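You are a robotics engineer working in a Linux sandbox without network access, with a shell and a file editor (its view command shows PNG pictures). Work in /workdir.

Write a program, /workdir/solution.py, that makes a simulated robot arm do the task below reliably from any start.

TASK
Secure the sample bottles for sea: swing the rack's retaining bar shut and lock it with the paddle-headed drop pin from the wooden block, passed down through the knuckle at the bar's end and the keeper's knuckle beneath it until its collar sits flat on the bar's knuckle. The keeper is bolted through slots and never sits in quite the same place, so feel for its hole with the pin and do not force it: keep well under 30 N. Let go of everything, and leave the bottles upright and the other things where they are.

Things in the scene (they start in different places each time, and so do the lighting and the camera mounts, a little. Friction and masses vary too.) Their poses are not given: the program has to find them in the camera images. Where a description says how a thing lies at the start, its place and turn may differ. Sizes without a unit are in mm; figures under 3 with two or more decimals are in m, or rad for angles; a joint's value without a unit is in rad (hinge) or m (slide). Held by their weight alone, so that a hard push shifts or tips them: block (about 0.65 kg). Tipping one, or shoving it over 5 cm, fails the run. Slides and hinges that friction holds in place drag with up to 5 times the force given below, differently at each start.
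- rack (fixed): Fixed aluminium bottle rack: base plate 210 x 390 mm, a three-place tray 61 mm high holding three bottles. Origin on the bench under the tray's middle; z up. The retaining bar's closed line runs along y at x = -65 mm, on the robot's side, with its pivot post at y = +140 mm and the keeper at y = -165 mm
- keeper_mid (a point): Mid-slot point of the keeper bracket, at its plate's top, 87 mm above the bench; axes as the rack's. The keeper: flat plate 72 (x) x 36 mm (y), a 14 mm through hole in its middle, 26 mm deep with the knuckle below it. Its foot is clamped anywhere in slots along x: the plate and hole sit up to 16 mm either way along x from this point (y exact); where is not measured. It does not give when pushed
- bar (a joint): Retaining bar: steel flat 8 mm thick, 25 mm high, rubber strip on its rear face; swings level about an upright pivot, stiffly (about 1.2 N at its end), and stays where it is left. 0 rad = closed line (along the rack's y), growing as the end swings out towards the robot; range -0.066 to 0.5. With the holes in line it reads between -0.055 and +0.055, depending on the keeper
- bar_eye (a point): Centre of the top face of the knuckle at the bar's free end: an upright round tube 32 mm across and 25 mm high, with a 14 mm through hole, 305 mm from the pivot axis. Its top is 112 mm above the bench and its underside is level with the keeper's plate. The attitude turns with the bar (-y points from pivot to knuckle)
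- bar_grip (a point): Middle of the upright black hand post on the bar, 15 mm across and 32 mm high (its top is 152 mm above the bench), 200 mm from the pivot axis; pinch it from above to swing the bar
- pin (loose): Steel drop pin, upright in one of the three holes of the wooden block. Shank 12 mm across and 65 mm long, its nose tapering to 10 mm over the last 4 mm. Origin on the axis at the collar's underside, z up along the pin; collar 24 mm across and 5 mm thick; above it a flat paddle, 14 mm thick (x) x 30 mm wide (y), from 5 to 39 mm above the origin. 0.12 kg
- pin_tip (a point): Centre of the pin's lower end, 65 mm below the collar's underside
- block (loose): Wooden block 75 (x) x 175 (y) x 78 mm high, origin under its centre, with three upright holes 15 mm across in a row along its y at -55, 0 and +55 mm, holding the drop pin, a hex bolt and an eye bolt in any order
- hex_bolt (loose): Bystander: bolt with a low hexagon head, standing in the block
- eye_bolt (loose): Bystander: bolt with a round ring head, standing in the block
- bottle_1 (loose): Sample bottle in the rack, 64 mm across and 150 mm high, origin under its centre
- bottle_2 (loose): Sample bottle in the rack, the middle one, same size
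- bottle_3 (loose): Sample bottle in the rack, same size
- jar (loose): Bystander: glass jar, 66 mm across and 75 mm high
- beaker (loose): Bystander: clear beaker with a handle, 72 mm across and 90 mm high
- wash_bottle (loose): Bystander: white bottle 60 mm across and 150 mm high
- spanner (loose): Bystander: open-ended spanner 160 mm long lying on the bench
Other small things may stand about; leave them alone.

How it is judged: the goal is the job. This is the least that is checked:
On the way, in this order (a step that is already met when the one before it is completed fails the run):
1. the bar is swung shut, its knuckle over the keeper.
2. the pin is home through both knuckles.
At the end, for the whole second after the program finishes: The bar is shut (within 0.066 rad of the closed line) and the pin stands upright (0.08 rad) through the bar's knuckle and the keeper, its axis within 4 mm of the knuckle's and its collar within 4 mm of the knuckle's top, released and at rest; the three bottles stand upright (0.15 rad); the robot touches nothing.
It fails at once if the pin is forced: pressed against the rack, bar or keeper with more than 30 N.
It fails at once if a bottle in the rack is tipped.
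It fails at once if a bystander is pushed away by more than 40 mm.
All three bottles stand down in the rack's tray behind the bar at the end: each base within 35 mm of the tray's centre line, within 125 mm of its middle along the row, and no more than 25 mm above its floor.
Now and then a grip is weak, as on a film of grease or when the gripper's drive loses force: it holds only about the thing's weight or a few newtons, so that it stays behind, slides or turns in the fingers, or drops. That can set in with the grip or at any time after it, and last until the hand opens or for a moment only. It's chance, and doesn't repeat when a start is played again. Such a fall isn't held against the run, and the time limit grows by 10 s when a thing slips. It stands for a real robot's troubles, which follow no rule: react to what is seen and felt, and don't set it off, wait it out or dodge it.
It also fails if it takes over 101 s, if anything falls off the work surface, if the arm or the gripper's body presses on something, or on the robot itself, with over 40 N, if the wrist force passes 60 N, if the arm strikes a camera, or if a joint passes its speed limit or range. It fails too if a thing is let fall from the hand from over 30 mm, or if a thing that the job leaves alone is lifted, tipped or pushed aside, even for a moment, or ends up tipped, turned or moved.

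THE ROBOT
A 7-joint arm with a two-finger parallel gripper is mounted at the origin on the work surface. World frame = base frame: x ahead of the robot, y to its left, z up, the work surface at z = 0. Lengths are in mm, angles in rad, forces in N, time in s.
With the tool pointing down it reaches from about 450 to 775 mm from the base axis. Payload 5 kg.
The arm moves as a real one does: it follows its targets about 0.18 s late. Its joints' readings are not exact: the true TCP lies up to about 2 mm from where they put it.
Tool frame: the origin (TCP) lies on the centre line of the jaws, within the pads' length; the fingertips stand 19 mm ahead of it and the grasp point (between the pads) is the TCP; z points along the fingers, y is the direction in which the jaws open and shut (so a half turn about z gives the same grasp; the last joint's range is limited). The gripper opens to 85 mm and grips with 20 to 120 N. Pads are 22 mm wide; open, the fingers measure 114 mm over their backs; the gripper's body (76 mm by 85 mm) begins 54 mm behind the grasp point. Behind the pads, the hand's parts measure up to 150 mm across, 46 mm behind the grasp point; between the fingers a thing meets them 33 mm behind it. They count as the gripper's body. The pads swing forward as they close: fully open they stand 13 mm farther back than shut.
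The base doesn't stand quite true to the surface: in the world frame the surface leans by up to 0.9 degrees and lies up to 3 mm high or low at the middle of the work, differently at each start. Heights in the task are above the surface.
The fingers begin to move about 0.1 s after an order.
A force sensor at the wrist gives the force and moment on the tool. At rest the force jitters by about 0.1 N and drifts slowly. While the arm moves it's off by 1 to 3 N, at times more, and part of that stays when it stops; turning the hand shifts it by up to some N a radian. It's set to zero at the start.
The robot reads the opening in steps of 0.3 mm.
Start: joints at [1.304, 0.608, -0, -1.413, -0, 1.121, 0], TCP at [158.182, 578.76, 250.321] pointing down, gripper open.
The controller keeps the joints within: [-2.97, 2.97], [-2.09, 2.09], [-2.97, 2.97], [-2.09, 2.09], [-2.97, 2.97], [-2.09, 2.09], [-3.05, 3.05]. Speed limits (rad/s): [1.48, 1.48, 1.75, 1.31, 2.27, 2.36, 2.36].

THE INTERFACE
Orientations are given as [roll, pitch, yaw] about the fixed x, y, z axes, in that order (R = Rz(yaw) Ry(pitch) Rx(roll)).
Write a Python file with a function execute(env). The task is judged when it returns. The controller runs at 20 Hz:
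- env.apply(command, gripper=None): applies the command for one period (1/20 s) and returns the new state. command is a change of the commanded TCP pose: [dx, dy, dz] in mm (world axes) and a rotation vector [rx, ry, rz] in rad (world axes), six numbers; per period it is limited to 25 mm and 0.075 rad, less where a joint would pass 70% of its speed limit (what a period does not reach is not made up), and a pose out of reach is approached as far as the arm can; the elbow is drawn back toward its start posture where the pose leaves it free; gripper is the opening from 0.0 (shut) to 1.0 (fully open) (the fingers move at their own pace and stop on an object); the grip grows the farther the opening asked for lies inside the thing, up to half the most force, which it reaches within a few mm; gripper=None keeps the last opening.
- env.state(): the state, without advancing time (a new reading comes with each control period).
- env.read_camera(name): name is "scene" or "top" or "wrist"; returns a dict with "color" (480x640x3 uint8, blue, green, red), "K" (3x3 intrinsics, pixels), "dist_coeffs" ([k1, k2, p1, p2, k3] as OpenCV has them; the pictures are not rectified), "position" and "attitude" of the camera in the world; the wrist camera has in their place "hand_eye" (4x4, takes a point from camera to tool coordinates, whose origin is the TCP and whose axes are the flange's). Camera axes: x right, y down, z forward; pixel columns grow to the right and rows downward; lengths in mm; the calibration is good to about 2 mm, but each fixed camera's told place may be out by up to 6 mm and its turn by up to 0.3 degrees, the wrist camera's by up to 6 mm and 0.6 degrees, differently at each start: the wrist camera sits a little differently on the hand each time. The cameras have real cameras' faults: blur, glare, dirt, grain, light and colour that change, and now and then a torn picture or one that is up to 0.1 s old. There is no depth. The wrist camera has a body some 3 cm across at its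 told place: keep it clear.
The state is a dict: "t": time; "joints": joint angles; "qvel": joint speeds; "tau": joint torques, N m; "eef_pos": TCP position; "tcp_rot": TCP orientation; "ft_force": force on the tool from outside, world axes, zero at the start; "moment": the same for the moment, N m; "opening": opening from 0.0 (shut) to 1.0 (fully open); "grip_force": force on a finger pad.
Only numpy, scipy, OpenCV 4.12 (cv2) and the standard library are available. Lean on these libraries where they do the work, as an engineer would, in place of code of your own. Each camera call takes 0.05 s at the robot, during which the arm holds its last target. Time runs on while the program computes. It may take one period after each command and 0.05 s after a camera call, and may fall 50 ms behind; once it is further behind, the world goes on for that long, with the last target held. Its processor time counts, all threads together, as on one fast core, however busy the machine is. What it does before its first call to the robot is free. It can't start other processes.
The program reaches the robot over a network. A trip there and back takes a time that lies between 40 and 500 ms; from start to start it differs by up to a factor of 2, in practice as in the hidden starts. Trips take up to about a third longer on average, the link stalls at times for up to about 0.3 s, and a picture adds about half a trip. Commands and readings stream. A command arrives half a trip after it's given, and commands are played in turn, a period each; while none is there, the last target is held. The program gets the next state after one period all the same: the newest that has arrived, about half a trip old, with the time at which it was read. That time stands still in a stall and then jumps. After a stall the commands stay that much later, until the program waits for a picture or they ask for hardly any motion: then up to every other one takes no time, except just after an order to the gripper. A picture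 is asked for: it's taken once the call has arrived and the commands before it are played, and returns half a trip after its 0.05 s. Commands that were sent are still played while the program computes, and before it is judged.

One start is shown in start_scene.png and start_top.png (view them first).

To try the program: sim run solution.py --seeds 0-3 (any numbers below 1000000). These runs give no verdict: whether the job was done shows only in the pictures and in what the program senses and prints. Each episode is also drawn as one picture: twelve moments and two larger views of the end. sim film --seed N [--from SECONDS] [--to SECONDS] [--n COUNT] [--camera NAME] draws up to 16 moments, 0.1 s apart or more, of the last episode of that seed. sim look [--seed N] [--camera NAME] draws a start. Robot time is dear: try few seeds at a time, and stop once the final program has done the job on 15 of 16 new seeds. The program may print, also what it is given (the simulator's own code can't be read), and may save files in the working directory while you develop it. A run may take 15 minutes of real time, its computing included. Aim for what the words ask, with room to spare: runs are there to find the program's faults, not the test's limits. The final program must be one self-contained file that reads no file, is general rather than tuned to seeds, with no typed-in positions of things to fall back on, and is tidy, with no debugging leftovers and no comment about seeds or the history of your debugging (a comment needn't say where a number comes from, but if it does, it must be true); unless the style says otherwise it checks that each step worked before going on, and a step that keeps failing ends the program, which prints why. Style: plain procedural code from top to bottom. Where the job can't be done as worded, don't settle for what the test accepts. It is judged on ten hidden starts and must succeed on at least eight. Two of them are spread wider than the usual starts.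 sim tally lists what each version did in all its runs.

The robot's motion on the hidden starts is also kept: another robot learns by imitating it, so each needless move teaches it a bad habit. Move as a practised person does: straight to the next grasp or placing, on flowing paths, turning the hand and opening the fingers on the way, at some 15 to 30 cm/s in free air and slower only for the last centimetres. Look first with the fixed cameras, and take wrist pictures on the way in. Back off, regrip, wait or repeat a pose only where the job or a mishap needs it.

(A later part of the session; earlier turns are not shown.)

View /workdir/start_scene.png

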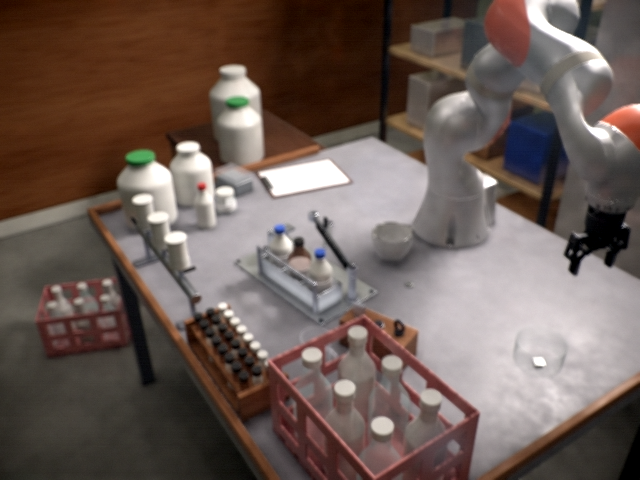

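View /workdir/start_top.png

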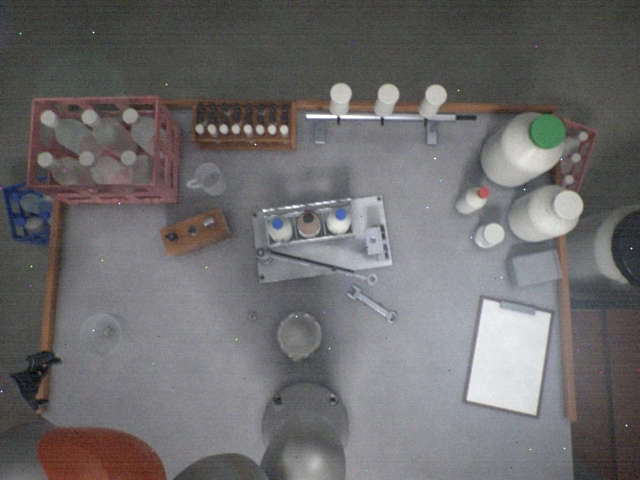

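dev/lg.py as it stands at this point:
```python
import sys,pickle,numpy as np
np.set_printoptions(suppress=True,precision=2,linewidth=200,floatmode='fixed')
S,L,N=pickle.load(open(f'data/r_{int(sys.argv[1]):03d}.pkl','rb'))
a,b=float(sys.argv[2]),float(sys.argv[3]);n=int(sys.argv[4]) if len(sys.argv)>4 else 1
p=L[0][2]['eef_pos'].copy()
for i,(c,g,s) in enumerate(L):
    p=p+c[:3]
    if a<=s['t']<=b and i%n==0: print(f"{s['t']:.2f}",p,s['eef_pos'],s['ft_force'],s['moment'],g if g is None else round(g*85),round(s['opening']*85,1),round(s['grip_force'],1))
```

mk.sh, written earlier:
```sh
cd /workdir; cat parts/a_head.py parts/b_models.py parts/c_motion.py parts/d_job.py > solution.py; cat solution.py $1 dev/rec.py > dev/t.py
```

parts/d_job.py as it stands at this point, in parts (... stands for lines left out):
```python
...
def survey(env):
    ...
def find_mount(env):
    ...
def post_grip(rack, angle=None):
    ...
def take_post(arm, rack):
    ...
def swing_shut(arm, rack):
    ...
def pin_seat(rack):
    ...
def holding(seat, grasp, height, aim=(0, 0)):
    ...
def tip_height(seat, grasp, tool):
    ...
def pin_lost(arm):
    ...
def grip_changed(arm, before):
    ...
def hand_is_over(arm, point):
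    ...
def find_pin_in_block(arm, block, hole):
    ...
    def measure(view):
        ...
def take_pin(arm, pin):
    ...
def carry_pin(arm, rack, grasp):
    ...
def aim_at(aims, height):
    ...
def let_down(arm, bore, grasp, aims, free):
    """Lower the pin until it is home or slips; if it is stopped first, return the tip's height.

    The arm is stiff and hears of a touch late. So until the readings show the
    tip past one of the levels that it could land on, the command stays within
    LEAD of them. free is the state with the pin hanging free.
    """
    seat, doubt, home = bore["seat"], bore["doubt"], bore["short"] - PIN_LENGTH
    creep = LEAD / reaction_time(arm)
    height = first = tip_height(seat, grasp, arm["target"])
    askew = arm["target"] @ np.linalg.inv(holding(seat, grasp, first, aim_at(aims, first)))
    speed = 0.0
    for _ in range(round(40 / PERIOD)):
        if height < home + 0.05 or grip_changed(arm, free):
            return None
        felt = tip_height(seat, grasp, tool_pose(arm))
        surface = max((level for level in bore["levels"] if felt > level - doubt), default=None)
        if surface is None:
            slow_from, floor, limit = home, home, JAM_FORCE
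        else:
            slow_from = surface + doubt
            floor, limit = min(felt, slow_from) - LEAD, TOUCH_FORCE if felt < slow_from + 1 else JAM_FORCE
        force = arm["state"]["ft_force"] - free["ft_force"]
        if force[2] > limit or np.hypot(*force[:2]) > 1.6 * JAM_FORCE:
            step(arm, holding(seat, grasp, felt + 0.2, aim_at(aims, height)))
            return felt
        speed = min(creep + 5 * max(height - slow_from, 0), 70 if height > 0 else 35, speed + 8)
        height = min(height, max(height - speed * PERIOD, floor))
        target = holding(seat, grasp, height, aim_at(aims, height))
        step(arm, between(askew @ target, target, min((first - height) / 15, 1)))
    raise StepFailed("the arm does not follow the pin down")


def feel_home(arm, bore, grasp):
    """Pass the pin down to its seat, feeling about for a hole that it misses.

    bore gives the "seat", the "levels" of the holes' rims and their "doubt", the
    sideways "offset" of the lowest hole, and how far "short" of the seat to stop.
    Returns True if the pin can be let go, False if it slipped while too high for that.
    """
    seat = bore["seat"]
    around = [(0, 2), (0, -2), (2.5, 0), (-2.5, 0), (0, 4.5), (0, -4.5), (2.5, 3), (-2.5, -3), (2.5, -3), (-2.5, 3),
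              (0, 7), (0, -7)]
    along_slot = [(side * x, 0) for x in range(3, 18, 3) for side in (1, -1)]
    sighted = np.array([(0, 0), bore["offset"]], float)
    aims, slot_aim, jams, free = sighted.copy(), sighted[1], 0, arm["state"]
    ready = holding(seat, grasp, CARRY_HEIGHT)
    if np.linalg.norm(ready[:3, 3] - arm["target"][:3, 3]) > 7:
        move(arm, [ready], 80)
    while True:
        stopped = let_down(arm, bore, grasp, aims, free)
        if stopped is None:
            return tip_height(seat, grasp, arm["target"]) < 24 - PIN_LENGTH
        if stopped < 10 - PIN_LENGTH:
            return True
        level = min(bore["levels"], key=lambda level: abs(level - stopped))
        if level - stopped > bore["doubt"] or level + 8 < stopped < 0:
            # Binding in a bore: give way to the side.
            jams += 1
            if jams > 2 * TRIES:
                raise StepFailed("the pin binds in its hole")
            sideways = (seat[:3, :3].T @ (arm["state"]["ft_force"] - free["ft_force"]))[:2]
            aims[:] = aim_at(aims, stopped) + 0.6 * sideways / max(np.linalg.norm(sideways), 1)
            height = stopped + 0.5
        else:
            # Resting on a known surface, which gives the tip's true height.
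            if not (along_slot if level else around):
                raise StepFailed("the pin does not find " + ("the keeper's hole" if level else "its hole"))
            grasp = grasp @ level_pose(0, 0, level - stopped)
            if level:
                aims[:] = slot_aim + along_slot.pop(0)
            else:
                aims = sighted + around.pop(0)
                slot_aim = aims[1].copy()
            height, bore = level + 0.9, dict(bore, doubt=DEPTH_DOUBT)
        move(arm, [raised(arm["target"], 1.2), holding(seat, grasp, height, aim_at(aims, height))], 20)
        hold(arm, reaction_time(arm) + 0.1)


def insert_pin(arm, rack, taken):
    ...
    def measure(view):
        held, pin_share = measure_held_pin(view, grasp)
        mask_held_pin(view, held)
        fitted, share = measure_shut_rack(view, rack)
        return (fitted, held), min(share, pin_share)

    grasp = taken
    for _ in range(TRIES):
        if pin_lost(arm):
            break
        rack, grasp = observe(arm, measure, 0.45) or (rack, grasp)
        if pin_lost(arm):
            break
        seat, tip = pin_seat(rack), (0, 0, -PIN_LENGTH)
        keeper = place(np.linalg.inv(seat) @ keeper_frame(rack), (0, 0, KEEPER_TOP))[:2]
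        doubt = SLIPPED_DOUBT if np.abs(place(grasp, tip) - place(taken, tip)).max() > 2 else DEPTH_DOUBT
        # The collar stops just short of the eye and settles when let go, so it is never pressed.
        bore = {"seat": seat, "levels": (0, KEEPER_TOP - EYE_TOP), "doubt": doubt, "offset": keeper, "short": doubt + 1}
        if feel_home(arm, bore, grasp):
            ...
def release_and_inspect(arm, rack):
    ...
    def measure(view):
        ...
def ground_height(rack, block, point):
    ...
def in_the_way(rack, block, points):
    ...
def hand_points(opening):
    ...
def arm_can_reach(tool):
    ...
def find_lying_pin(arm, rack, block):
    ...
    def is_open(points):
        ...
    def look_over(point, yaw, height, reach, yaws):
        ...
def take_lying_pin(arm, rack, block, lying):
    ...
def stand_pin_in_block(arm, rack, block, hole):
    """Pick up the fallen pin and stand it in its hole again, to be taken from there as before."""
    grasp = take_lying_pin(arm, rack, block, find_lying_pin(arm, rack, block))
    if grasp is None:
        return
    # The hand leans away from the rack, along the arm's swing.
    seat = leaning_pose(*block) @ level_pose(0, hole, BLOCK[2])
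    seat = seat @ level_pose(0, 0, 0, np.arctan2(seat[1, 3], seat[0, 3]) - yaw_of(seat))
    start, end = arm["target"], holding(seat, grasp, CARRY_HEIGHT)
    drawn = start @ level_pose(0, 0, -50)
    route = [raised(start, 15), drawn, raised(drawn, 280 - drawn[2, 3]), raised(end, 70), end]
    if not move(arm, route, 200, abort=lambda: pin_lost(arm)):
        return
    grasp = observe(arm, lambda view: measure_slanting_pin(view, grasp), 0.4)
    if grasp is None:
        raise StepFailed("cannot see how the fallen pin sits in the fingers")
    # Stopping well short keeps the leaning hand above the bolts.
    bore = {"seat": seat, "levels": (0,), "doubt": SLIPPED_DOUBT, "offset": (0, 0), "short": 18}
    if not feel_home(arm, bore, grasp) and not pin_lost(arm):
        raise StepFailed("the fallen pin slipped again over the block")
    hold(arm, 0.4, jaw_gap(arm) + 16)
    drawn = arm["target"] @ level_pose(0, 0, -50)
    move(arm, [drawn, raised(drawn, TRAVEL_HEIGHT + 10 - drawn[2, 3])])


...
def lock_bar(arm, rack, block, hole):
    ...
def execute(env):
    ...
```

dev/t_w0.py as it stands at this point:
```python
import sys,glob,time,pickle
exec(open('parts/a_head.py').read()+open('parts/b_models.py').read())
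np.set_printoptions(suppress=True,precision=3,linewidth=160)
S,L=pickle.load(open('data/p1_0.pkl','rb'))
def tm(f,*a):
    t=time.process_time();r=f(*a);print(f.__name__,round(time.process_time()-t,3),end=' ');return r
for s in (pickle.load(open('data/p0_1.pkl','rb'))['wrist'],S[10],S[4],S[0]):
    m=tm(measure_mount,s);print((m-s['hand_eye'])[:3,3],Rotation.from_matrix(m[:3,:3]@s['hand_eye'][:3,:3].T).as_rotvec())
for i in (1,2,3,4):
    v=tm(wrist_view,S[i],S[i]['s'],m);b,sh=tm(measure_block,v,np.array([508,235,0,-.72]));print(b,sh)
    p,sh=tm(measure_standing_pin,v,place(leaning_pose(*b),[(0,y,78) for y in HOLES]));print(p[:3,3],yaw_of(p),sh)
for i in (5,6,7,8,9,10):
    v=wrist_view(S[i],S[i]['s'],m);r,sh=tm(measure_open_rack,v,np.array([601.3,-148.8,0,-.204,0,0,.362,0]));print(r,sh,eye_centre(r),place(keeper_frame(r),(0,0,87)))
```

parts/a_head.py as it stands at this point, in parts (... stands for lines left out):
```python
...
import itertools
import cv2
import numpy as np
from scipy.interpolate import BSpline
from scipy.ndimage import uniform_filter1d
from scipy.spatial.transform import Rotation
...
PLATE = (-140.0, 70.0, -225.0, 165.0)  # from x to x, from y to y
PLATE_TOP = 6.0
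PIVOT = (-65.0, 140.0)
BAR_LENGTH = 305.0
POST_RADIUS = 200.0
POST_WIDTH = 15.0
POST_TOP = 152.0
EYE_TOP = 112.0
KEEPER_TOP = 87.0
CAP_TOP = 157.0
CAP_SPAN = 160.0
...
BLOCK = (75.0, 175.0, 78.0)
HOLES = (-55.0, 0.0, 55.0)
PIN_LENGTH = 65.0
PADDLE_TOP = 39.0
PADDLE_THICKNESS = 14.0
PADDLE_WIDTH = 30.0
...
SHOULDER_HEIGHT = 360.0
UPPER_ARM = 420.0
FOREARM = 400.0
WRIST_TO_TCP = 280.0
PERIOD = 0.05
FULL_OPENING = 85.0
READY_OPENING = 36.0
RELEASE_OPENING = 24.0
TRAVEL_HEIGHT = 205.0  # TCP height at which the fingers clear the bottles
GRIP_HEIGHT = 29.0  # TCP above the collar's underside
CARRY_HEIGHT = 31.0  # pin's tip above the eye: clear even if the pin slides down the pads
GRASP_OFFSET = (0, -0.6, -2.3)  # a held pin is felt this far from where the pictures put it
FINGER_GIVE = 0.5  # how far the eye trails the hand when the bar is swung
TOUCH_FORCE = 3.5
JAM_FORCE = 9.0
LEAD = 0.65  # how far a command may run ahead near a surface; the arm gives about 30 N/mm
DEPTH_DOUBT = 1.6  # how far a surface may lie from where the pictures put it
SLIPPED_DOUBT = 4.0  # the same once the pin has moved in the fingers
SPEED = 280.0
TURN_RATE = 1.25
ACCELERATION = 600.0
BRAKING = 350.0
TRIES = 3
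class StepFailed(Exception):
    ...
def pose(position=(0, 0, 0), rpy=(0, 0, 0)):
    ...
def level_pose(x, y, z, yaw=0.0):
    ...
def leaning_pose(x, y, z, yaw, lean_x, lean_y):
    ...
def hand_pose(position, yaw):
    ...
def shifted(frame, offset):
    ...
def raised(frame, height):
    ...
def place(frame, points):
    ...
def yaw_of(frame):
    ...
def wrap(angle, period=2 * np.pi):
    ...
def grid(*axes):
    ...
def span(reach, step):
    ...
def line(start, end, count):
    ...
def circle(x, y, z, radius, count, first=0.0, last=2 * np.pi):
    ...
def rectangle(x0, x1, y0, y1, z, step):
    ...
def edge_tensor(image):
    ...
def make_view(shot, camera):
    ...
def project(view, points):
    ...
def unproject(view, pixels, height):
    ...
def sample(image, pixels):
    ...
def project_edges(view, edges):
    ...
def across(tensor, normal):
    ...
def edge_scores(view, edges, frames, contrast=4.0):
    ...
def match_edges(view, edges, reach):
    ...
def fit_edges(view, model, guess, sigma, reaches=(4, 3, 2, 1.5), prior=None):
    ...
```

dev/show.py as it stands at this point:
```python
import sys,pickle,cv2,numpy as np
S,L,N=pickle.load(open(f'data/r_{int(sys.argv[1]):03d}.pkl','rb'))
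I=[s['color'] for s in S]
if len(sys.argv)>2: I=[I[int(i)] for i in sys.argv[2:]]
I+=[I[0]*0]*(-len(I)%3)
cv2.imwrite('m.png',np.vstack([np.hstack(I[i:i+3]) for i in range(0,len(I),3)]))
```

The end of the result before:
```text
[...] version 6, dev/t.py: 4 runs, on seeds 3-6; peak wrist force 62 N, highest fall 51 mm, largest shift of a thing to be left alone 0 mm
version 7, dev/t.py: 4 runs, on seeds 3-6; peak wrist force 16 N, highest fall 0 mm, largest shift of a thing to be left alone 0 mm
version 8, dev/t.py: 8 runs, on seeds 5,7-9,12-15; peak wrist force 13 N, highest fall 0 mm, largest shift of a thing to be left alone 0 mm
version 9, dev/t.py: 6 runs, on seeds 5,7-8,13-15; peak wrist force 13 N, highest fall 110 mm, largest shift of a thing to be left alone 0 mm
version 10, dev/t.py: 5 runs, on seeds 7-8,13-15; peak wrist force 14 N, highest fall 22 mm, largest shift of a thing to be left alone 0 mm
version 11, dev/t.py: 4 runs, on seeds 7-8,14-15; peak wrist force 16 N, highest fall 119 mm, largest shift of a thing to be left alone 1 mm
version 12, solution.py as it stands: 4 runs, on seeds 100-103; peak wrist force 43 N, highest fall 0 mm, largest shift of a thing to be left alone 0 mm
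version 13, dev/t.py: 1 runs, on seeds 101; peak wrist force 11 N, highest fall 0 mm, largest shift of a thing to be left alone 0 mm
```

```bash
cd /workdir && python3 - <<'E'
import sys,pickle,numpy as np
np.set_printoptions(suppress=True,precision=2,linewidth=200)
for k in (2,3,4,5):
    S,L,N=pickle.load(open(f'data/r_{k:03d}.pkl','rb'))
    i0=[i for i,(c,g,s) in enumerate(L) if g is not None and 13<g*85<15][0]
    print('rec',k);last=None;g=0
    for c,gg,s in L[i0-1:i0+140]:
        g=gg*85 if gg is not None else g
        row=(round(g,2),round(s['opening']*85,1),round(s['grip_force']))
        if row!=last: print('  ',round(s['t'],2),row,round(s['eef_pos'][2],1),s['ft_force'])
        last=row
E
python3 dev/lg.py 27 14.2 15.5 | awk '{print $1,$(NF-2),$(NF-1),$NF, $0}' | cut -c1-120
```

```text
rec 2
   18.98 (0.0, 12.9, 59) 231.7 [-0.71 -0.44 -0.55]
   19.03 (14.0, 12.9, 59) 229.9 [-0.36 -0.66 -0.54]
   19.23 (14.0, 13.9, 3) 221.2 [-0.96 -0.94 -1.39]
   19.28 (14.0, 13.9, 0) 218.9 [-0.45 -0.96 -0.14]
   19.62 (np.float64(13.77), 13.9, 0) 209.1 [-0.25 -0.61 -0.49]
   19.88 (np.float64(13.77), 13.7, 0) 203.5 [-0.08 -0.04 -0.11]
   20.23 (np.float64(13.53), 13.7, 0) 196.7 [-0.9  -0.47 -0.23]
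   20.83 (np.float64(13.3), 13.7, 0) 185.0 [-0.14 -0.64 -0.51]
   21.02 (np.float64(13.3), 13.4, 0) 181.3 [-0.44 -0.11 -0.58]
   21.83 (np.float64(13.3), 13.4, 5) 165.5 [-0.62  0.01  9.18]
   21.88 (np.float64(13.3), 13.4, 11) 165.0 [-1.09  1.66 22.02]
   21.93 (np.float64(13.3), 13.4, 20) 164.4 [-3.04  3.11 39.08]
   21.98 (np.float64(13.3), 13.4, 26) 163.9 [-3.97  4.3  50.62]
rec 3
   19.52 (0.0, 12.9, 58) 239.8 [ 0.86 -1.72 -1.57]
   19.57 (14.0, 12.9, 58) 238.3 [ 0.96 -0.81 -0.64]
   19.77 (14.0, 13.9, 7) 228.9 [ 1.42 -0.56 -1.65]
   19.82 (14.0, 13.9, 6) 227.3 [ 0.97 -0.89 -1.71]
   20.67 (14.0, 13.9, 0) 195.2 [ 0.22 -1.55 -0.82]
   20.73 (np.float64(13.78), 13.9, 0) 192.9 [ 0.84 -2.27  0.22]
   20.97 (np.float64(13.78), 13.7, 0) 183.2 [ 0.53 -1.26  0.62]
   21.27 (np.float64(13.54), 13.7, 0) 170.7 [ 1.   -1.04  1.2 ]
   21.42 (np.float64(13.54), 13.7, 13) 165.2 [-1.3  -0.56 26.12]
rec 4
   21.12 (0.0, 12.9, 59) 236.5 [-0.15 -1.56 -0.46]
   21.18 (14.0, 12.9, 59) 234.5 [-0.93 -1.12 -1.46]
   21.36 (14.0, 13.7, 17) 226.1 [-0.36 -0.96 -0.76]
   21.42 (14.0, 13.9, 0) 223.8 [-0.74 -0.87  0.13]
   21.77 (np.float64(13.77), 13.9, 0) 213.9 [-0.85 -0.91  0.83]
   22.02 (np.float64(13.77), 13.7, 0) 208.5 [-0.65 -1.    0.34]
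   22.37 (np.float64(13.53), 13.7, 0) 202.1 [-0.93 -1.28  0.24]
   22.98 (np.float64(13.3), 13.7, 0) 190.8 [-0.48 -0.67  0.37]
   23.18 (np.float64(13.3), 13.4, 0) 187.1 [-0.75 -1.65  0.04]
   24.12 (np.float64(13.3), 13.4, 6) 169.8 [-1.96 -1.21 11.63]
   24.17 (np.float64(13.3), 13.4, 13) 169.3 [-3.59  0.26 26.88]
   24.22 (np.float64(13.3), 13.4, 19) 168.9 [-3.42  1.37 39.25]
   24.27 (np.float64(13.3), 13.4, 27) 168.5 [-2.91  2.45 53.74]
rec 5
   21.47 (0.0, 13.1, 60) 238.1 [ 1.3   0.91 -0.03]
   21.52 (14.0, 13.1, 60) 236.2 [ 0.46  1.26 -0.21]
   21.71 (14.0, 13.9, 2) 227.3 [ 0.77  0.89 -0.61]
   21.75 (14.0, 13.9, 0) 225.6 [ 0.42  0.92 -0.09]
   22.11 (np.float64(13.77), 13.9, 0) 215.3 [1.04 0.98 0.11]
   22.37 (np.float64(13.77), 13.7, 0) 210.3 [ 2.15  1.26 -0.01]
   22.72 (np.float64(13.53), 13.7, 0) 204.4 [0.99 0.5  0.52]
   23.32 (np.float64(13.3), 13.7, 0) 194.2 [1.04 0.65 0.37]
   23.52 (np.float64(13.3), 13.4, 0) 190.9 [1.26 0.72 0.24]
   24.66 (np.float64(13.3), 13.4, 9) 171.8 [-0.91  2.29 18.03]
   24.72 (np.float64(13.3), 13.4, 16) 171.4 [-1.1   3.25 33.55]
   24.76 (np.float64(13.3), 13.4, 22) 171.0 [-0.45  3.96 43.7 ]
14.24 0 35.9 0.0 14.24 [487.82 336.32 107.62] [487.79 336.29 108.47] [ 1.53 -0.14 -0.53] [ 0.00 -0.01 -0.04] 0 35.9 0.0
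14.29 0 35.9 0.0 14.29 [487.82 336.32 107.62] [487.81 336.31 108.14] [ 1.58 -0.21 -0.34] [-0.00 -0.01 -0.05] 0 35.9 0.0
14.34 0 32.4 0.0 14.34 [487.82 336.32 107.62] [487.81 336.31 107.93] [ 1.48  0.24 -0.17] [-0.00 -0.01 -0.04] 0 32.4 0.0
14.39 0 25.2 0.0 14.39 [487.82 336.32 107.62] [487.82 336.31 107.80] [ 1.53  0.30 -0.43] [ 0.00 -0.01 -0.04] 0 25.2 0.0
14.43 0 19.0 0.0 14.43 [487.82 336.32 107.62] [487.82 336.32 107.74] [ 1.61  0.24 -0.14] [-0.00 -0.00 -0.05] 0 19.0 0.0
14.48 0 13.1 60.6 14.48 [487.82 336.32 107.62] [487.83 336.32 107.72] [-0.30 -0.29  6.99] [-0.14  0.37 -0.04] 0 13.1 60.
14.53 0 13.1 60.1 14.53 [487.82 336.32 107.62] [487.85 336.35 107.77] [ 0.92 -0.28  3.83] [-0.11  0.22 -0.04] 0 13.1 60.
14.58 0 13.1 60.2 14.58 [487.82 336.32 107.62] [487.85 336.35 107.76] [ 0.65 -0.12  4.23] [-0.13  0.24 -0.04] 0 13.1 60.
14.64 None 13.1 60.2 14.64 [487.83 336.32 108.18] [487.85 336.35 107.76] [ 0.62 -0.40  4.36] [-0.14  0.25 -0.05] None 13
14.69 None 13.1 60.2 14.69 [487.83 336.32 109.72] [487.87 336.36 107.74] [ 1.09 -0.03  3.24] [-0.08  0.14 -0.04] None 13
14.73 None 13.4 29.4 14.73 [487.84 336.32 112.75] [487.87 336.35 107.73] [ 1.43  0.37 -0.48] [ 0.00  0.00 -0.05] None 13
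14.78 None 13.9 8.2 14.78 [487.86 336.32 117.20] [487.83 336.33 107.68] [ 1.98  0.27 -0.80] [ 0.02 -0.03 -0.05] None 13.
14.83 None 13.9 6.1 14.83 [487.87 336.33 123.16] [487.80 336.31 107.84] [ 1.41  0.04 -1.00] [ 0.00 -0.02 -0.04] None 13.
14.88 None 13.9 5.8 14.88 [487.90 336.33 130.62] [487.78 336.29 108.45] [ 1.09  0.12 -1.48] [ 0.00 -0.02 -0.04] None 13.
14.94 None 13.9 5.5 14.94 [487.92 336.33 139.59] [487.76 336.27 110.12] [ 1.30  0.10 -1.15] [ 0.01 -0.03 -0.03] None 13.
14.99 None 13.9 5.0 14.99 [487.94 336.33 149.97] [487.76 336.26 112.65] [ 1.39  0.08 -2.03] [-0.00 -0.03 -0.03] None 13.
15.03 None 13.9 4.6 15.03 [487.96 336.34 161.10] [487.77 336.26 115.67] [ 1.41  0.17 -1.72] [ 0.00 -0.03 -0.04] None 13.
15.09 None 13.9 3.8 15.09 [487.98 336.34 172.18] [487.80 336.27 121.43] [ 0.63 -0.38 -1.54] [ 0.01 -0.01 -0.04] None 13.
15.14 None 13.9 4.0 15.14 [487.98 336.34 182.50] [487.86 336.30 127.86] [ 1.80  0.74 -1.34] [-0.01 -0.02 -0.04] None 13.
15.19 None 13.7 5.4 15.19 [487.98 336.34 191.95] [487.94 336.33 135.65] [ 0.52 -0.45 -2.05] [-0.01 -0.03 -0.04] None 13.
15.24 None 6.7 0.0 15.24 [487.97 336.34 200.52] [488.05 336.39 144.60] [0.86 0.47 0.30] [ 0.01 -0.00 -0.04] None 6.7 0.0
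15.29 36 0.5 0.0 15.29 [487.93 336.21 200.48] [488.15 336.45 154.29] [ 2.07 -0.09  0.04] [ 0.00 -0.01 -0.05] 36 0.5 0.0
15.34 36 0.0 0.0 15.34 [487.80 335.76 200.35] [488.25 336.50 164.26] [1.05 0.29 1.41] [ 0.00 -0.01 -0.04] 36 0.0 0.0
15.38 36 0.0 0.0 15.38 [487.51 334.79 200.07] [488.30 336.53 172.48] [1.42 1.32 1.29] [ 0.00 -0.01 -0.04] 36 0.0 0.0
15.44 36 0.0 0.0 15.44 [487.05 333.26 199.61] [488.37 336.57 182.95] [0.90 0.74 2.13] [ 0.00 -0.00 -0.04] 36 0.0 0.0
15.49 36 3.5 0.0 15.49 [486.42 331.15 198.99] [488.36 336.52 189.46] [1.06 0.78 1.27] [ 0.01 -0.01 -0.04] 36 3.5 0.0
```

```bash
cd /workdir && python3 dev/lg.py 1 19 38 4 | cut -c1-140 | tail -80; python3 dev/lg.py 28 18.0 18.5 | cut -c1-140;  python3 dev/lg.py 3 19.7 20.8 2| cut -c1-140
```

```text
22.01 [ 546.05 -201.37  185.12] [ 545.95 -201.35  188.12] [-0.36  0.66 -0.79] [-0.01  0.03 -0.00] None 13.1 58.4
22.21 [ 546.08 -201.37  183.12] [ 545.98 -201.36  186.12] [ 0.40  0.28 -0.73] [-0.00  0.04  0.00] None 13.1 58.4
22.41 [ 546.12 -201.37  181.12] [ 546.02 -201.35  184.13] [ 0.59  0.46 -0.97] [0.00 0.04 0.00] None 13.1 58.4
22.61 [ 546.15 -201.38  179.12] [ 546.06 -201.35  182.12] [ 0.03  0.34 -1.04] [-0.00  0.03  0.00] None 13.1 58.4
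22.81 [ 546.19 -201.38  177.12] [ 546.09 -201.36  180.12] [ 0.63  0.59 -0.60] [-0.00  0.04  0.01] None 13.1 58.4
23.01 [ 546.22 -201.38  175.12] [ 546.13 -201.35  178.13] [-0.07  0.20 -0.54] [-0.00  0.03  0.00] None 13.1 58.4
23.21 [ 546.26 -201.38  173.12] [ 546.13 -201.35  176.13] [-0.56  0.18 -0.94] [0.02 0.18 0.00] None 13.1 58.4
23.41 [ 546.29 -201.38  171.12] [ 546.13 -201.34  174.11] [-0.89  0.92 -1.45] [ 0.04  0.24 -0.00] None 13.1 58.4
23.61 [ 546.33 -201.38  169.12] [ 546.18 -201.36  172.21] [-2.19  1.16 -0.66] [ 0.05  0.62 -0.01] None 13.1 58.5
23.81 [ 546.36 -201.38  167.12] [ 546.07 -201.36  170.08] [-2.21  0.60 -0.13] [-0.03  0.68 -0.00] None 13.1 58.6
24.01 [ 546.40 -201.39  165.12] [ 546.10 -201.37  168.09] [-2.22  0.49  0.14] [-0.01  0.74 -0.01] None 13.1 58.7
24.21 [ 546.43 -201.39  163.12] [ 546.12 -201.36  166.10] [-2.12  0.66  0.14] [-0.01  0.79 -0.00] None 13.1 58.7
24.41 [ 546.47 -201.39  161.12] [ 546.13 -201.36  164.09] [-2.64  0.68  0.13] [ 0.02  0.83 -0.00] None 13.1 58.7
24.61 [ 546.50 -201.39  159.12] [ 546.16 -201.34  162.08] [-2.61  0.45  0.52] [ 0.05  0.85 -0.00] None 13.1 58.7
24.81 [ 546.54 -201.39  157.12] [ 546.19 -201.34  160.08] [-2.88  0.33  0.20] [ 0.09  0.86 -0.00] None 13.1 58.7
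25.01 [ 546.57 -201.39  155.12] [ 546.22 -201.33  158.08] [-2.74  0.26  0.05] [ 0.11  0.89 -0.00] None 13.1 58.7
25.21 [ 546.61 -201.39  153.12] [ 546.24 -201.32  156.07] [-2.59  0.33  0.33] [0.13 0.91 0.00] None 13.1 58.7
25.41 [ 546.65 -201.40  151.12] [ 546.27 -201.32  154.07] [-2.88  0.34  0.41] [0.14 0.94 0.00] None 13.1 58.7
25.61 [ 546.66 -201.40  150.52] [ 546.29 -201.33  152.07] [-3.03  0.74  0.64] [ 0.14  0.97 -0.00] None 13.1 58.7
25.81 [ 546.67 -201.40  149.92] [ 546.30 -201.33  150.72] [-2.66  0.83  0.95] [ 0.13  0.98 -0.00] None 13.1 58.7
26.01 [ 546.68 -201.40  149.32] [ 546.32 -201.32  150.01] [-2.68  0.45  0.68] [0.14 1.00 0.00] None 13.1 58.7
26.21 [ 546.69 -201.40  148.72] [ 546.32 -201.32  149.40] [-3.08  0.78  0.90] [0.14 1.01 0.00] None 13.1 58.7
26.41 [ 546.70 -201.40  148.12] [ 546.33 -201.33  148.80] [-3.31  0.38  0.75] [ 0.14  1.02 -0.01] None 13.1 58.7
26.61 [ 546.71 -201.40  147.52] [ 546.33 -201.34  148.19] [-3.11  0.56  0.58] [ 0.13  1.03 -0.00] None 13.1 58.7
26.81 [ 546.72 -201.40  146.92] [ 546.34 -201.34  147.59] [-3.05  0.49  0.40] [0.10 1.06 0.00] None 13.1 58.7
27.01 [ 546.73 -201.40  146.33] [ 546.34 -201.35  146.99] [-3.00  0.57  0.38] [ 0.07  1.08 -0.00] None 13.1 58.7
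27.21 [ 546.74 -201.40  145.73] [ 546.34 -201.35  146.39] [-3.19  0.41  0.39] [ 0.05  1.08 -0.00] None 13.1 58.7
27.41 [ 546.75 -201.40  145.13] [ 546.36 -201.35  145.78] [-2.93  0.42  0.54] [ 0.05  1.08 -0.00] None 13.1 58.7
27.61 [ 546.76 -201.40  144.53] [ 546.37 -201.36  145.19] [-3.08 -0.04  0.26] [0.04 1.09 0.00] None 13.1 58.7
27.81 [ 546.77 -201.40  143.93] [ 546.38 -201.35  144.59] [-3.27  0.03  0.38] [0.05 1.08 0.00] None 13.1 58.7
28.01 [ 546.78 -201.40  143.33] [ 546.39 -201.36  143.99] [-3.00  0.45  0.40] [ 0.04  1.08 -0.00] None 13.1 58.7
28.21 [ 546.79 -201.40  142.73] [ 546.40 -201.36  143.39] [-3.39  0.51  0.72] [ 0.03  1.08 -0.01] None 13.1 58.7
28.41 [ 546.80 -201.40  142.13] [ 546.41 -201.36  142.79] [-3.63  0.40  0.74] [ 0.03  1.09 -0.01] None 13.1 58.7
28.61 [ 546.81 -201.40  141.53] [ 546.42 -201.36  142.19] [-3.91  0.72  0.86] [ 0.02  1.08 -0.01] None 13.1 58.7
28.81 [ 546.82 -201.40  140.93] [ 546.43 -201.37  141.59] [-3.41  0.44  0.60] [ 0.03  1.09 -0.00] None 13.1 58.7
29.01 [ 546.84 -201.40  140.33] [ 546.43 -201.37  140.99] [-3.75  0.42  0.85] [ 0.02  1.09 -0.01] None 13.1 58.7
29.21 [ 546.85 -201.40  139.73] [ 546.45 -201.37  140.39] [-3.68  0.38  1.00] [ 0.01  1.09 -0.01] None 13.1 58.7
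29.41 [ 546.86 -201.40  139.13] [ 546.46 -201.37  139.79] [-3.68  0.17  0.77] [ 0.01  1.09 -0.01] None 13.1 58.7
29.61 [ 546.87 -201.41  138.53] [ 546.47 -201.36  139.19] [-3.57  0.01  0.83] [ 0.01  1.09 -0.00] None 13.1 58.7
29.81 [ 546.88 -201.41  137.93] [ 546.48 -201.37  138.59] [-3.32  0.41  0.85] [ 0.01  1.09 -0.01] None 13.1 58.7
30.00 [ 546.89 -201.41  137.33] [ 546.48 -201.38  138.02] [-3.46  0.45  0.86] [ 0.01  1.10 -0.01] None 13.1 58.7
30.21 [ 546.90 -201.41  136.73] [ 546.50 -201.38  137.39] [-3.82  0.34  0.45] [ 0.00  1.10 -0.01] None 13.1 58.7
30.40 [ 546.90 -201.41  136.43] [ 546.55 -201.39  137.00] [-5.92  1.01 10.78] [ 0.20  1.63 -0.01] None 13.1 60.1
30.61 [ 546.90 -201.41  136.43] [ 546.61 -201.41  136.88] [-8.27  2.28 19.93] [ 0.42  2.19 -0.00] None 13.1 61.5
30.81 [ 546.90 -201.41  136.43] [ 546.62 -201.41  136.86] [-8.56  2.24 21.11] [0.45 2.27 0.00] None 13.1 61.6
31.01 [ 546.90 -201.41  137.34] [ 546.63 -201.41  136.86] [-8.63  2.31 21.42] [ 0.46  2.27 -0.01] None 13.1 61.7
31.21 [ 546.90 -201.41  138.43] [ 546.54 -201.38  137.12] [-4.39  0.54  1.35] [ 0.06  1.35 -0.01] 10 13.1 58.9
31.41 [ 546.90 -201.41  138.43] [ 546.47 -201.36  137.95] [-3.23  0.38 -2.52] [-0.03  1.02 -0.01] 10 13.1 58.4
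31.61 [ 546.90 -201.41  138.43] [ 546.46 -201.35  138.16] [-3.03  0.15 -2.40] [-0.03  1.01 -0.00] 10 13.1 58.4
31.81 [ 546.90 -201.41  138.43] [ 546.46 -201.35  138.19] [-2.85  0.26 -2.95] [-0.04  1.00 -0.01] 11 13.1 58.4
32.01 [ 546.90 -201.41  138.43] [ 546.46 -201.36  138.19] [-2.85  0.23 -2.73] [-0.04  0.99 -0.00] 11 13.1 58.4
32.21 [ 546.90 -201.41  138.43] [ 546.47 -201.35  138.20] [-2.82  0.13 -2.80] [-0.05  0.97 -0.00] 12 13.1 58.4
32.41 [ 546.90 -201.41  138.43] [ 546.48 -201.36  138.20] [-2.92  0.04 -2.61] [-0.06  0.96 -0.00] 12 13.1 58.4
32.61 [ 546.90 -201.41  138.43] [ 546.49 -201.37  138.21] [-2.70  0.09 -2.64] [-0.06  0.94  0.00] 12 13.1 58.4
32.81 [ 546.90 -201.41  138.43] [ 546.49 -201.36  138.20] [-2.70  0.19 -2.53] [-0.06  0.94 -0.00] 12 13.1 58.4
33.01 [ 546.90 -201.41  138.43] [ 546.48 -201.36  138.20] [-2.72  0.16 -2.76] [-0.06  0.94 -0.01] 12 13.1 58.4
33.21 [ 546.90 -201.41  138.43] [ 546.49 -201.36  138.21] [-2.76  0.16 -2.64] [-0.06  0.95 -0.01] 12 13.1 58.4
33.41 [ 546.90 -201.41  138.43] [ 546.48 -201.37  138.20] [-2.69  0.10 -2.67] [-0.06  0.94 -0.00] 12 13.1 58.4
33.61 [ 546.90 -201.41  138.43] [ 546.48 -201.36  138.20] [-2.59  0.15 -2.86] [-0.05  0.94 -0.00] 12 13.1 58.4
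33.81 [ 546.90 -201.41  138.43] [ 546.48 -201.37  138.20] [-2.88  0.05 -2.82] [-0.06  0.94 -0.01] 13 13.1 58.4
34.01 [ 546.90 -201.41  138.43] [ 546.47 -201.35  138.20] [-2.71 -0.10 -2.53] [-0.04  0.98 -0.01] 13 13.1 48.7
34.21 [ 546.90 -201.41  138.33] [ 546.47 -201.36  138.21] [-2.92  0.14 -2.58] [-0.04  0.97 -0.01] None 13.1 48.7
34.41 [ 546.90 -201.41  137.93] [ 546.48 -201.36  138.17] [-3.29  0.46 -0.12] [ 0.01  1.09 -0.00] None 13.1 49.0
34.61 [ 546.90 -201.41  137.53] [ 546.49 -201.36  137.90] [-3.60  0.48  0.21] [0.03 1.14 0.00] None 13.1 49.2
34.81 [ 546.90 -201.41  137.13] [ 546.50 -201.36  137.52] [-3.53  0.55  0.32] [ 0.01  1.13 -0.00] None 13.1 49.1
35.01 [ 546.90 -201.41  136.73] [ 546.50 -201.37  137.12] [-3.42  0.55  1.84] [ 0.03  1.15 -0.00] None 13.1 49.3
35.21 [ 546.90 -201.41  136.33] [ 546.56 -201.39  136.96] [-5.98  1.83 11.46] [ 0.25  1.70 -0.00] None 13.1 50.6
35.40 [ 546.90 -201.41  136.03] [ 546.62 -201.40  136.84] [-8.38  2.47 21.13] [ 0.45  2.24 -0.00] None 13.1 51.8
35.60 [ 546.90 -201.41  136.03] [ 546.71 -201.42  136.74] [-9.73  3.28 28.64] [0.61 2.60 0.01] None 13.1 52.8
35.81 [ 546.90 -201.41  136.03] [ 546.72 -201.42  136.72] [-9.81  3.35 29.96] [0.65 2.69 0.01] 13 13.1 52.9
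36.01 [ 546.90 -201.41  136.03] [ 546.73 -201.43  136.69] [-9.57  3.29 29.04] [0.63 2.62 0.02] 13 13.4 37.3
36.21 [ 546.90 -201.41  136.03] [ 546.73 -201.43  136.70] [-9.59  3.20 29.13] [0.63 2.62 0.01] 13 13.4 37.1
36.41 [ 546.90 -201.41  136.03] [ 546.73 -201.43  136.69] [-9.74  3.26 29.11] [0.63 2.62 0.01] 14 13.4 37.1
36.61 [ 546.90 -201.41  136.03] [ 546.82 -201.43  136.63] [-7.89  2.90 25.17] [0.58 2.07 0.02] 14 13.7 21.7
36.81 [ 546.90 -201.41  136.03] [ 546.82 -201.43  136.63] [-7.81  2.77 25.23] [0.58 2.08 0.02] 14 13.7 21.7
37.01 [ 546.90 -201.41  136.03] [ 546.98 -201.44  136.51] [-3.10  1.70 14.55] [0.33 0.85 0.00] 14 13.9 8.2
37.21 [ 546.90 -201.41  136.03] [ 547.00 -201.44  136.46] [-3.44  2.05 15.81] [0.35 0.89 0.01] 14 13.9 8.4
37.41 [ 546.90 -201.41  136.03] [ 547.00 -201.44  136.45] [-3.33  1.97 15.53] [0.35 0.90 0.01] 14 13.9 8.4
37.61 [ 546.90 -201.41  136.03] [ 546.93 -201.42  136.06] [0.44 0.59 0.66] [-0.02 -0.03  0.00] 14 14.5 0.2
37.81 [ 546.90 -201.41  136.03] [ 546.93 -201.42  136.04] [0.36 0.48 0.75] [-0.03 -0.02 -0.00] 32 14.5 0.1
18.00 [ 452.75 -178.30  231.79] [ 441.81 -140.04  233.86] [-1.10 -1.20  0.61] [-0.05  0.01 -0.01] None 13.1 58.7
18.06 [ 454.69 -182.59  231.49] [ 444.10 -149.96  233.40] [-0.93 -0.45  0.29] [-0.06 -0.00 -0.02] None 13.1 58.7
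18.11 [ 456.36 -186.11  231.24] [ 446.22 -157.59  233.01] [-1.02 -1.19 -1.01] [-0.06 -0.02 -0.02] None 13.1 58.6
18.16 [ 457.72 -188.87  231.03] [ 448.36 -164.40  232.63] [-0.84 -1.75 -1.58] [-0.05 -0.01 -0.02] None 13.4 29.6
18.21 [ 458.72 -190.84  230.88] [ 450.43 -170.45  232.26] [-0.20 -1.38 -1.58] [-0.05 -0.01 -0.01] None 13.7 9.7
18.25 [ 459.36 -192.09  230.79] [ 452.08 -174.87  231.99] [-0.25 -2.07 -2.95] [-0.05  0.01 -0.01] None 12.6 59.3
18.31 [ 459.65 -192.66  230.74] [ 454.16 -180.12  231.64] [-0.48 -1.05 -1.16] [-0.06 -0.02 -0.01] None 12.6 65.2
18.35 [ 459.76 -192.85  230.73] [ 455.45 -183.24  231.44] [-0.11 -1.21 -1.18] [-0.06 -0.01 -0.01] None 12.6 65.2
18.41 [ 459.76 -192.85  230.73] [ 456.93 -186.67  231.15] [ 0.21 -2.05 -1.88] [-0.04 -0.02 -0.02] None 12.6 65.2
18.46 [ 459.76 -192.85  230.73] [ 457.88 -188.81  230.98] [-0.24 -1.19 -0.68] [-0.06 -0.03 -0.02] None 12.6 65.2
18.50 [ 459.76 -192.85  230.73] [ 458.45 -190.10  230.88] [ 0.10 -0.71 -0.83] [-0.04 -0.03 -0.02] None 12.6 65.2
19.77 [ 594.67 -181.72  220.57] [ 594.66 -181.81  228.90] [ 1.42 -0.56 -1.65] [-0.13 -0.09 -0.05] 14 13.9 7.1
19.87 [ 594.66 -181.67  216.34] [ 594.64 -181.76  225.53] [ 0.28 -0.87 -1.00] [-0.15 -0.04 -0.05] 14 13.9 6.3
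19.97 [ 594.65 -181.63  212.17] [ 594.64 -181.73  222.57] [ 0.56 -1.15 -1.34] [-0.15 -0.05 -0.06] 14 13.9 6.3
20.07 [ 594.64 -181.59  208.13] [ 594.66 -181.70  219.24] [-0.13 -1.07 -1.27] [-0.13 -0.03 -0.03] 14 13.9 6.3
20.18 [ 594.59 -181.54  204.10] [ 594.64 -181.65  215.01] [ 0.89 -1.41 -1.09] [-0.13 -0.07 -0.05] 14 13.9 6.3
20.27 [ 594.53 -181.50  200.06] [ 594.63 -181.61  210.99] [ 0.55 -0.95 -1.75] [-0.16 -0.05 -0.06] 14 13.9 6.3
20.37 [ 594.47 -181.45  196.03] [ 594.60 -181.57  207.30] [ 0.56 -1.09 -1.46] [-0.16 -0.04 -0.05] 14 13.9 6.3
20.47 [ 594.40 -181.40  191.99] [ 594.55 -181.53  203.27] [ 0.78 -0.61 -1.06] [-0.14 -0.07 -0.05] 14 13.9 6.3
20.57 [ 594.39 -181.36  187.95] [ 594.49 -181.48  199.23] [ 0.96 -0.85 -0.55] [-0.13 -0.08 -0.05] 14 13.9 6.3
20.67 [ 594.38 -181.32  183.92] [ 594.46 -181.43  195.23] [ 0.22 -1.55 -0.82] [-0.15 -0.10 -0.06] 14 13.9 0.3
20.77 [ 594.37 -181.28  179.88] [ 594.43 -181.40  191.22] [ 0.74 -1.31 -0.57] [-0.14 -0.05 -0.05] 14 13.9 0.0
```

```bash
cd /workdir && python3 - <<'E'
s=open('parts/d_job.py').read()
s=s.replace('''    LEAD of them. free is the state with the pin hanging free.
''','''    LEAD of them. For the last stretch the grip is loosened, so that the pads slide
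    if the collar lands early. free is the state with the pin hanging free.
''')
s=s.replace('''        if height < home + 0.05 or grip_changed(arm, free):
            return None
''','''        loose = height + PIN_LENGTH < bore["loose"]
        slipped = arm["state"]["grip_force"] < 1 if loose else grip_changed(arm, free)
        if slipped or height < home + 0.05:
            return None
''')
s=s.replace('''min((first - height) / 15, 1)))
''','''min((first - height) / 15, 1)), LOOSE_OPENING if loose else None)
''')
s=s.replace('''    sideways "offset" of the lowest hole, and how far "short" of the seat to stop.
''','''    sideways "offset" of the lowest hole, how far above the seat the grip goes
    "loose", and how far "short" of the seat to stop.
''')
s=s.replace('''        # The collar stops just short of the eye and settles when let go, so it is never pressed.
        bore = {"seat": seat, "levels": (0, KEEPER_TOP - EYE_TOP), "doubt": doubt, "offset": keeper, "short": doubt + 1}
''','''        # The collar stops a hair short of the eye and settles on it when let go.
        bore = {"seat": seat, "levels": (0, KEEPER_TOP - EYE_TOP), "doubt": doubt, "offset": keeper,
                "loose": 22, "short": 0.75 * doubt}
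''')
s=s.replace('''"offset": (0, 0), "short": 18}''','''"offset": (0, 0), "loose": 0, "short": 18}''')
open('parts/d_job.py','w').write(s)
s=open('parts/a_head.py').read()
s=s.replace('''RELEASE_OPENING = 24.0
''','''RELEASE_OPENING = 24.0
LOOSE_OPENING = PADDLE_THICKNESS - 0.17
''')
open('parts/a_head.py','w').write(s)
E
cat > dev/over.py <<'E'


_fh=feel_home
def feel_home(arm,bore,grasp):
    global JAM_FORCE
    JAM_FORCE=99
    r=_fh(arm,dict(bore,short=-5),grasp);hold(arm,0.4);return r
E
sh dev/mk.sh dev/over.py; sim run dev/t.py --seeds 101-102 | grep -v measure_; for k in 34 35; do python3 - $k <<'E'
import sys,pickle,numpy as np
np.set_printoptions(suppress=True,precision=1,linewidth=200)
S,L,N=pickle.load(open(f'data/r_{int(sys.argv[1]):03d}.pkl','rb'))
i0=[i for i,(c,g,s) in enumerate(L) if g is not None and 13<g*85<15][0]
for c,g,s in L[i0:i0+40]: print(round(s['t'],2),round(s['eef_pos'][2],1),s['ft_force'],round(s['grip_force'],1))
E
done
```

```text
seed 101: ran (30.52 s, 0.44 s of it while the program computed)
  peaks (forces smoothed over 0.04 s; joint_speed as a share of its limit): {'wrist_N': 15.95, 'joint_speed': 0.34}
  printed:
      6.8 pinch True
     14.5 pinch True
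     19.9 let_down None
    The bar is shut and the pin is home.
    rec 34
seed 102: ran (30.15 s, 0.47 s of it while the program computed)
  peaks (forces smoothed over 0.04 s; joint_speed as a share of its limit): {'wrist_N': 25.59, 'joint_speed': 0.4}
  printed:
      6.9 pinch True
     14.3 pinch True
     19.3 let_down None
    The bar is shut and the pin is home.
    rec 35
seed 101 drawn, picture: /workdir/pics/film_45_101.png
seed 102 drawn, picture: /workdir/pics/film_45_102.png
2 run
25.85 169.3 [ 1.6 -1.3 -1.2] 58.8
25.9 167.6 [ 1.3 -1.3 -1.3] 58.8
25.96 165.6 [ 1.9 -1.3 -1.4] 58.8
26.0 164.2 [ 1.8 -1.6 -1.7] 36.8
26.06 162.1 [ 1.4 -1.1 -1.5] 5.2
26.1 160.7 [ 1.  -1.4 -1.6] 4.9
26.16 158.6 [ 0.8 -2.  -1.5] 4.9
26.21 156.9 [ 0.8 -1.7 -1.6] 4.9
26.25 155.4 [ 0.9 -1.9 -1.9] 4.9
26.3 153.7 [ 1.1 -1.7 -1.6] 4.9
26.35 151.9 [ 1.1 -2.1 -1.7] 4.9
26.41 149.9 [ 1.  -1.4 -1. ] 4.9
26.46 148.1 [ 1.9 -1.6 -0.6] 4.9
26.5 146.7 [ 1.8 -1.6 -1.1] 4.9
26.56 144.6 [ 1.9 -1.6 -1.1] 4.9
26.59 143.5 [ 1.1 -2.  -1.3] 4.9
26.65 141.7 [-1.4 -1.7 11.3] 6.9
26.71 140.6 [-2.7 -0.8 13.7] 7.0
26.75 139.8 [-2.5 -0.7 14. ] 7.1
26.81 138.8 [-3.1 -1.  14.4] 7.3
26.86 138.2 [-2.9 -0.9 14.5] 7.5
26.9 137.7 [-3.1 -0.7 15.3] 7.6
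26.96 137.3 [-3.  -1.1 15.7] 7.7
27.01 137.0 [-2.7 -1.  15.6] 7.8
27.06 136.8 [-2.7 -0.7 15.4] 7.8
27.11 136.7 [-2.9 -0.3 15.6] 7.8
27.16 136.6 [-3.  -0.7 15.5] 7.9
27.21 136.5 [-2.9 -0.7 15.6] 7.9
27.26 136.5 [-2.7 -0.5 15.8] 7.9
27.31 136.5 [-2.7 -0.6 15.7] 7.9
27.35 136.5 [-2.7 -0.5 15.9] 7.9
27.4 136.5 [-2.8 -0.7 16.1] 7.9
27.46 136.5 [-2.8 -0.4 15.9] 7.9
27.51 136.5 [-2.9 -0.6 15.8] 7.9
27.56 136.4 [ 0.7 -0.7 -0. ] 0.0
27.6 136.1 [ 0.2 -0.3 -0.2] 0.0
27.65 135.9 [ 0.2 -0.7  0.2] 0.0
27.7 135.9 [ 0.3 -0.7  0.2] 0.0
27.75 135.9 [ 0.2 -0.8  0. ] 0.0
27.81 136.4 [ 0.9 -1.  -0.4] 0.0
25.53 163.7 [ 0.2 -0.3 -1.2] 58.4
25.58 162.0 [-0.2 -0.1 -0.5] 58.4
25.62 160.5 [ 0.2  1.  -1.1] 58.4
25.68 158.8 [ 0.6 -0.1 -1.6] 58.4
25.73 157.1 [ 0.3 -0.2 -1.4] 9.6
25.77 155.3 [ 0.7  0.2 -1.4] 5.4
25.82 153.6 [ 0.1 -0.3 -1. ] 5.4
25.88 151.8 [ 0.4 -0.4 -1.5] 5.4
25.93 149.8 [ 0.   0.2 -1.9] 5.4
25.98 148.3 [-0.   0.2 -1.1] 5.4
26.02 146.6 [-0.4  0.5 -1.4] 5.4
26.08 144.6 [-0.6  0.5 -1.1] 5.4
26.12 143.1 [-0.5  0.2 -1.1] 5.4
26.18 141.4 [-0.3 -0.1 -0.9] 5.4
26.23 139.6 [-0.3  0.3 -1.4] 5.4
26.27 137.9 [-0.4 -0.  -1.5] 5.4
26.32 136.3 [-0.1  0.3 -0.9] 5.4
26.38 134.8 [ 1.2  0.9 -1.1] 5.4
26.43 134.0 [-2.7  1.1 15.2] 7.4
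26.48 133.2 [-2.5  0.5 15.5] 7.5
26.52 132.6 [-2.6  0.8 15.6] 7.7
26.57 131.8 [-3.1  0.  16. ] 7.8
26.62 131.4 [-3.1  0.1 16.1] 8.0
26.68 131.0 [-3.1  0.7 16.3] 8.1
26.73 130.7 [-3.   1.2 20.6] 10.4
26.77 130.7 [-2.8  1.4 22.6] 11.0
26.82 130.7 [-3.2  1.4 23.8] 11.2
26.88 130.7 [-2.9  1.6 25. ] 11.3
26.92 130.7 [-3.3  1.6 25.2] 11.4
26.92 130.7 [-3.3  1.6 25.2] 11.4
27.02 130.7 [-3.   1.7 25.2] 12.6
27.07 130.7 [-3.2  1.6 25.6] 12.6
27.12 130.7 [-3.1  1.4 25.4] 12.6
27.18 130.7 [-3.4  1.5 25.8] 12.6
27.23 130.7 [-3.3  1.5 25.7] 12.6
27.27 130.5 [ 3.5 -0.1 11.9] 5.8
27.32 130.3 [4.4 0.2 4.1] 2.1
27.38 129.9 [-0.2  0.6 -0.2] 0.0
27.43 129.8 [-0.2  0.4 -0.2] 0.0
27.48 130.0 [ 0.3  0.4 -0.5] 0.0
```

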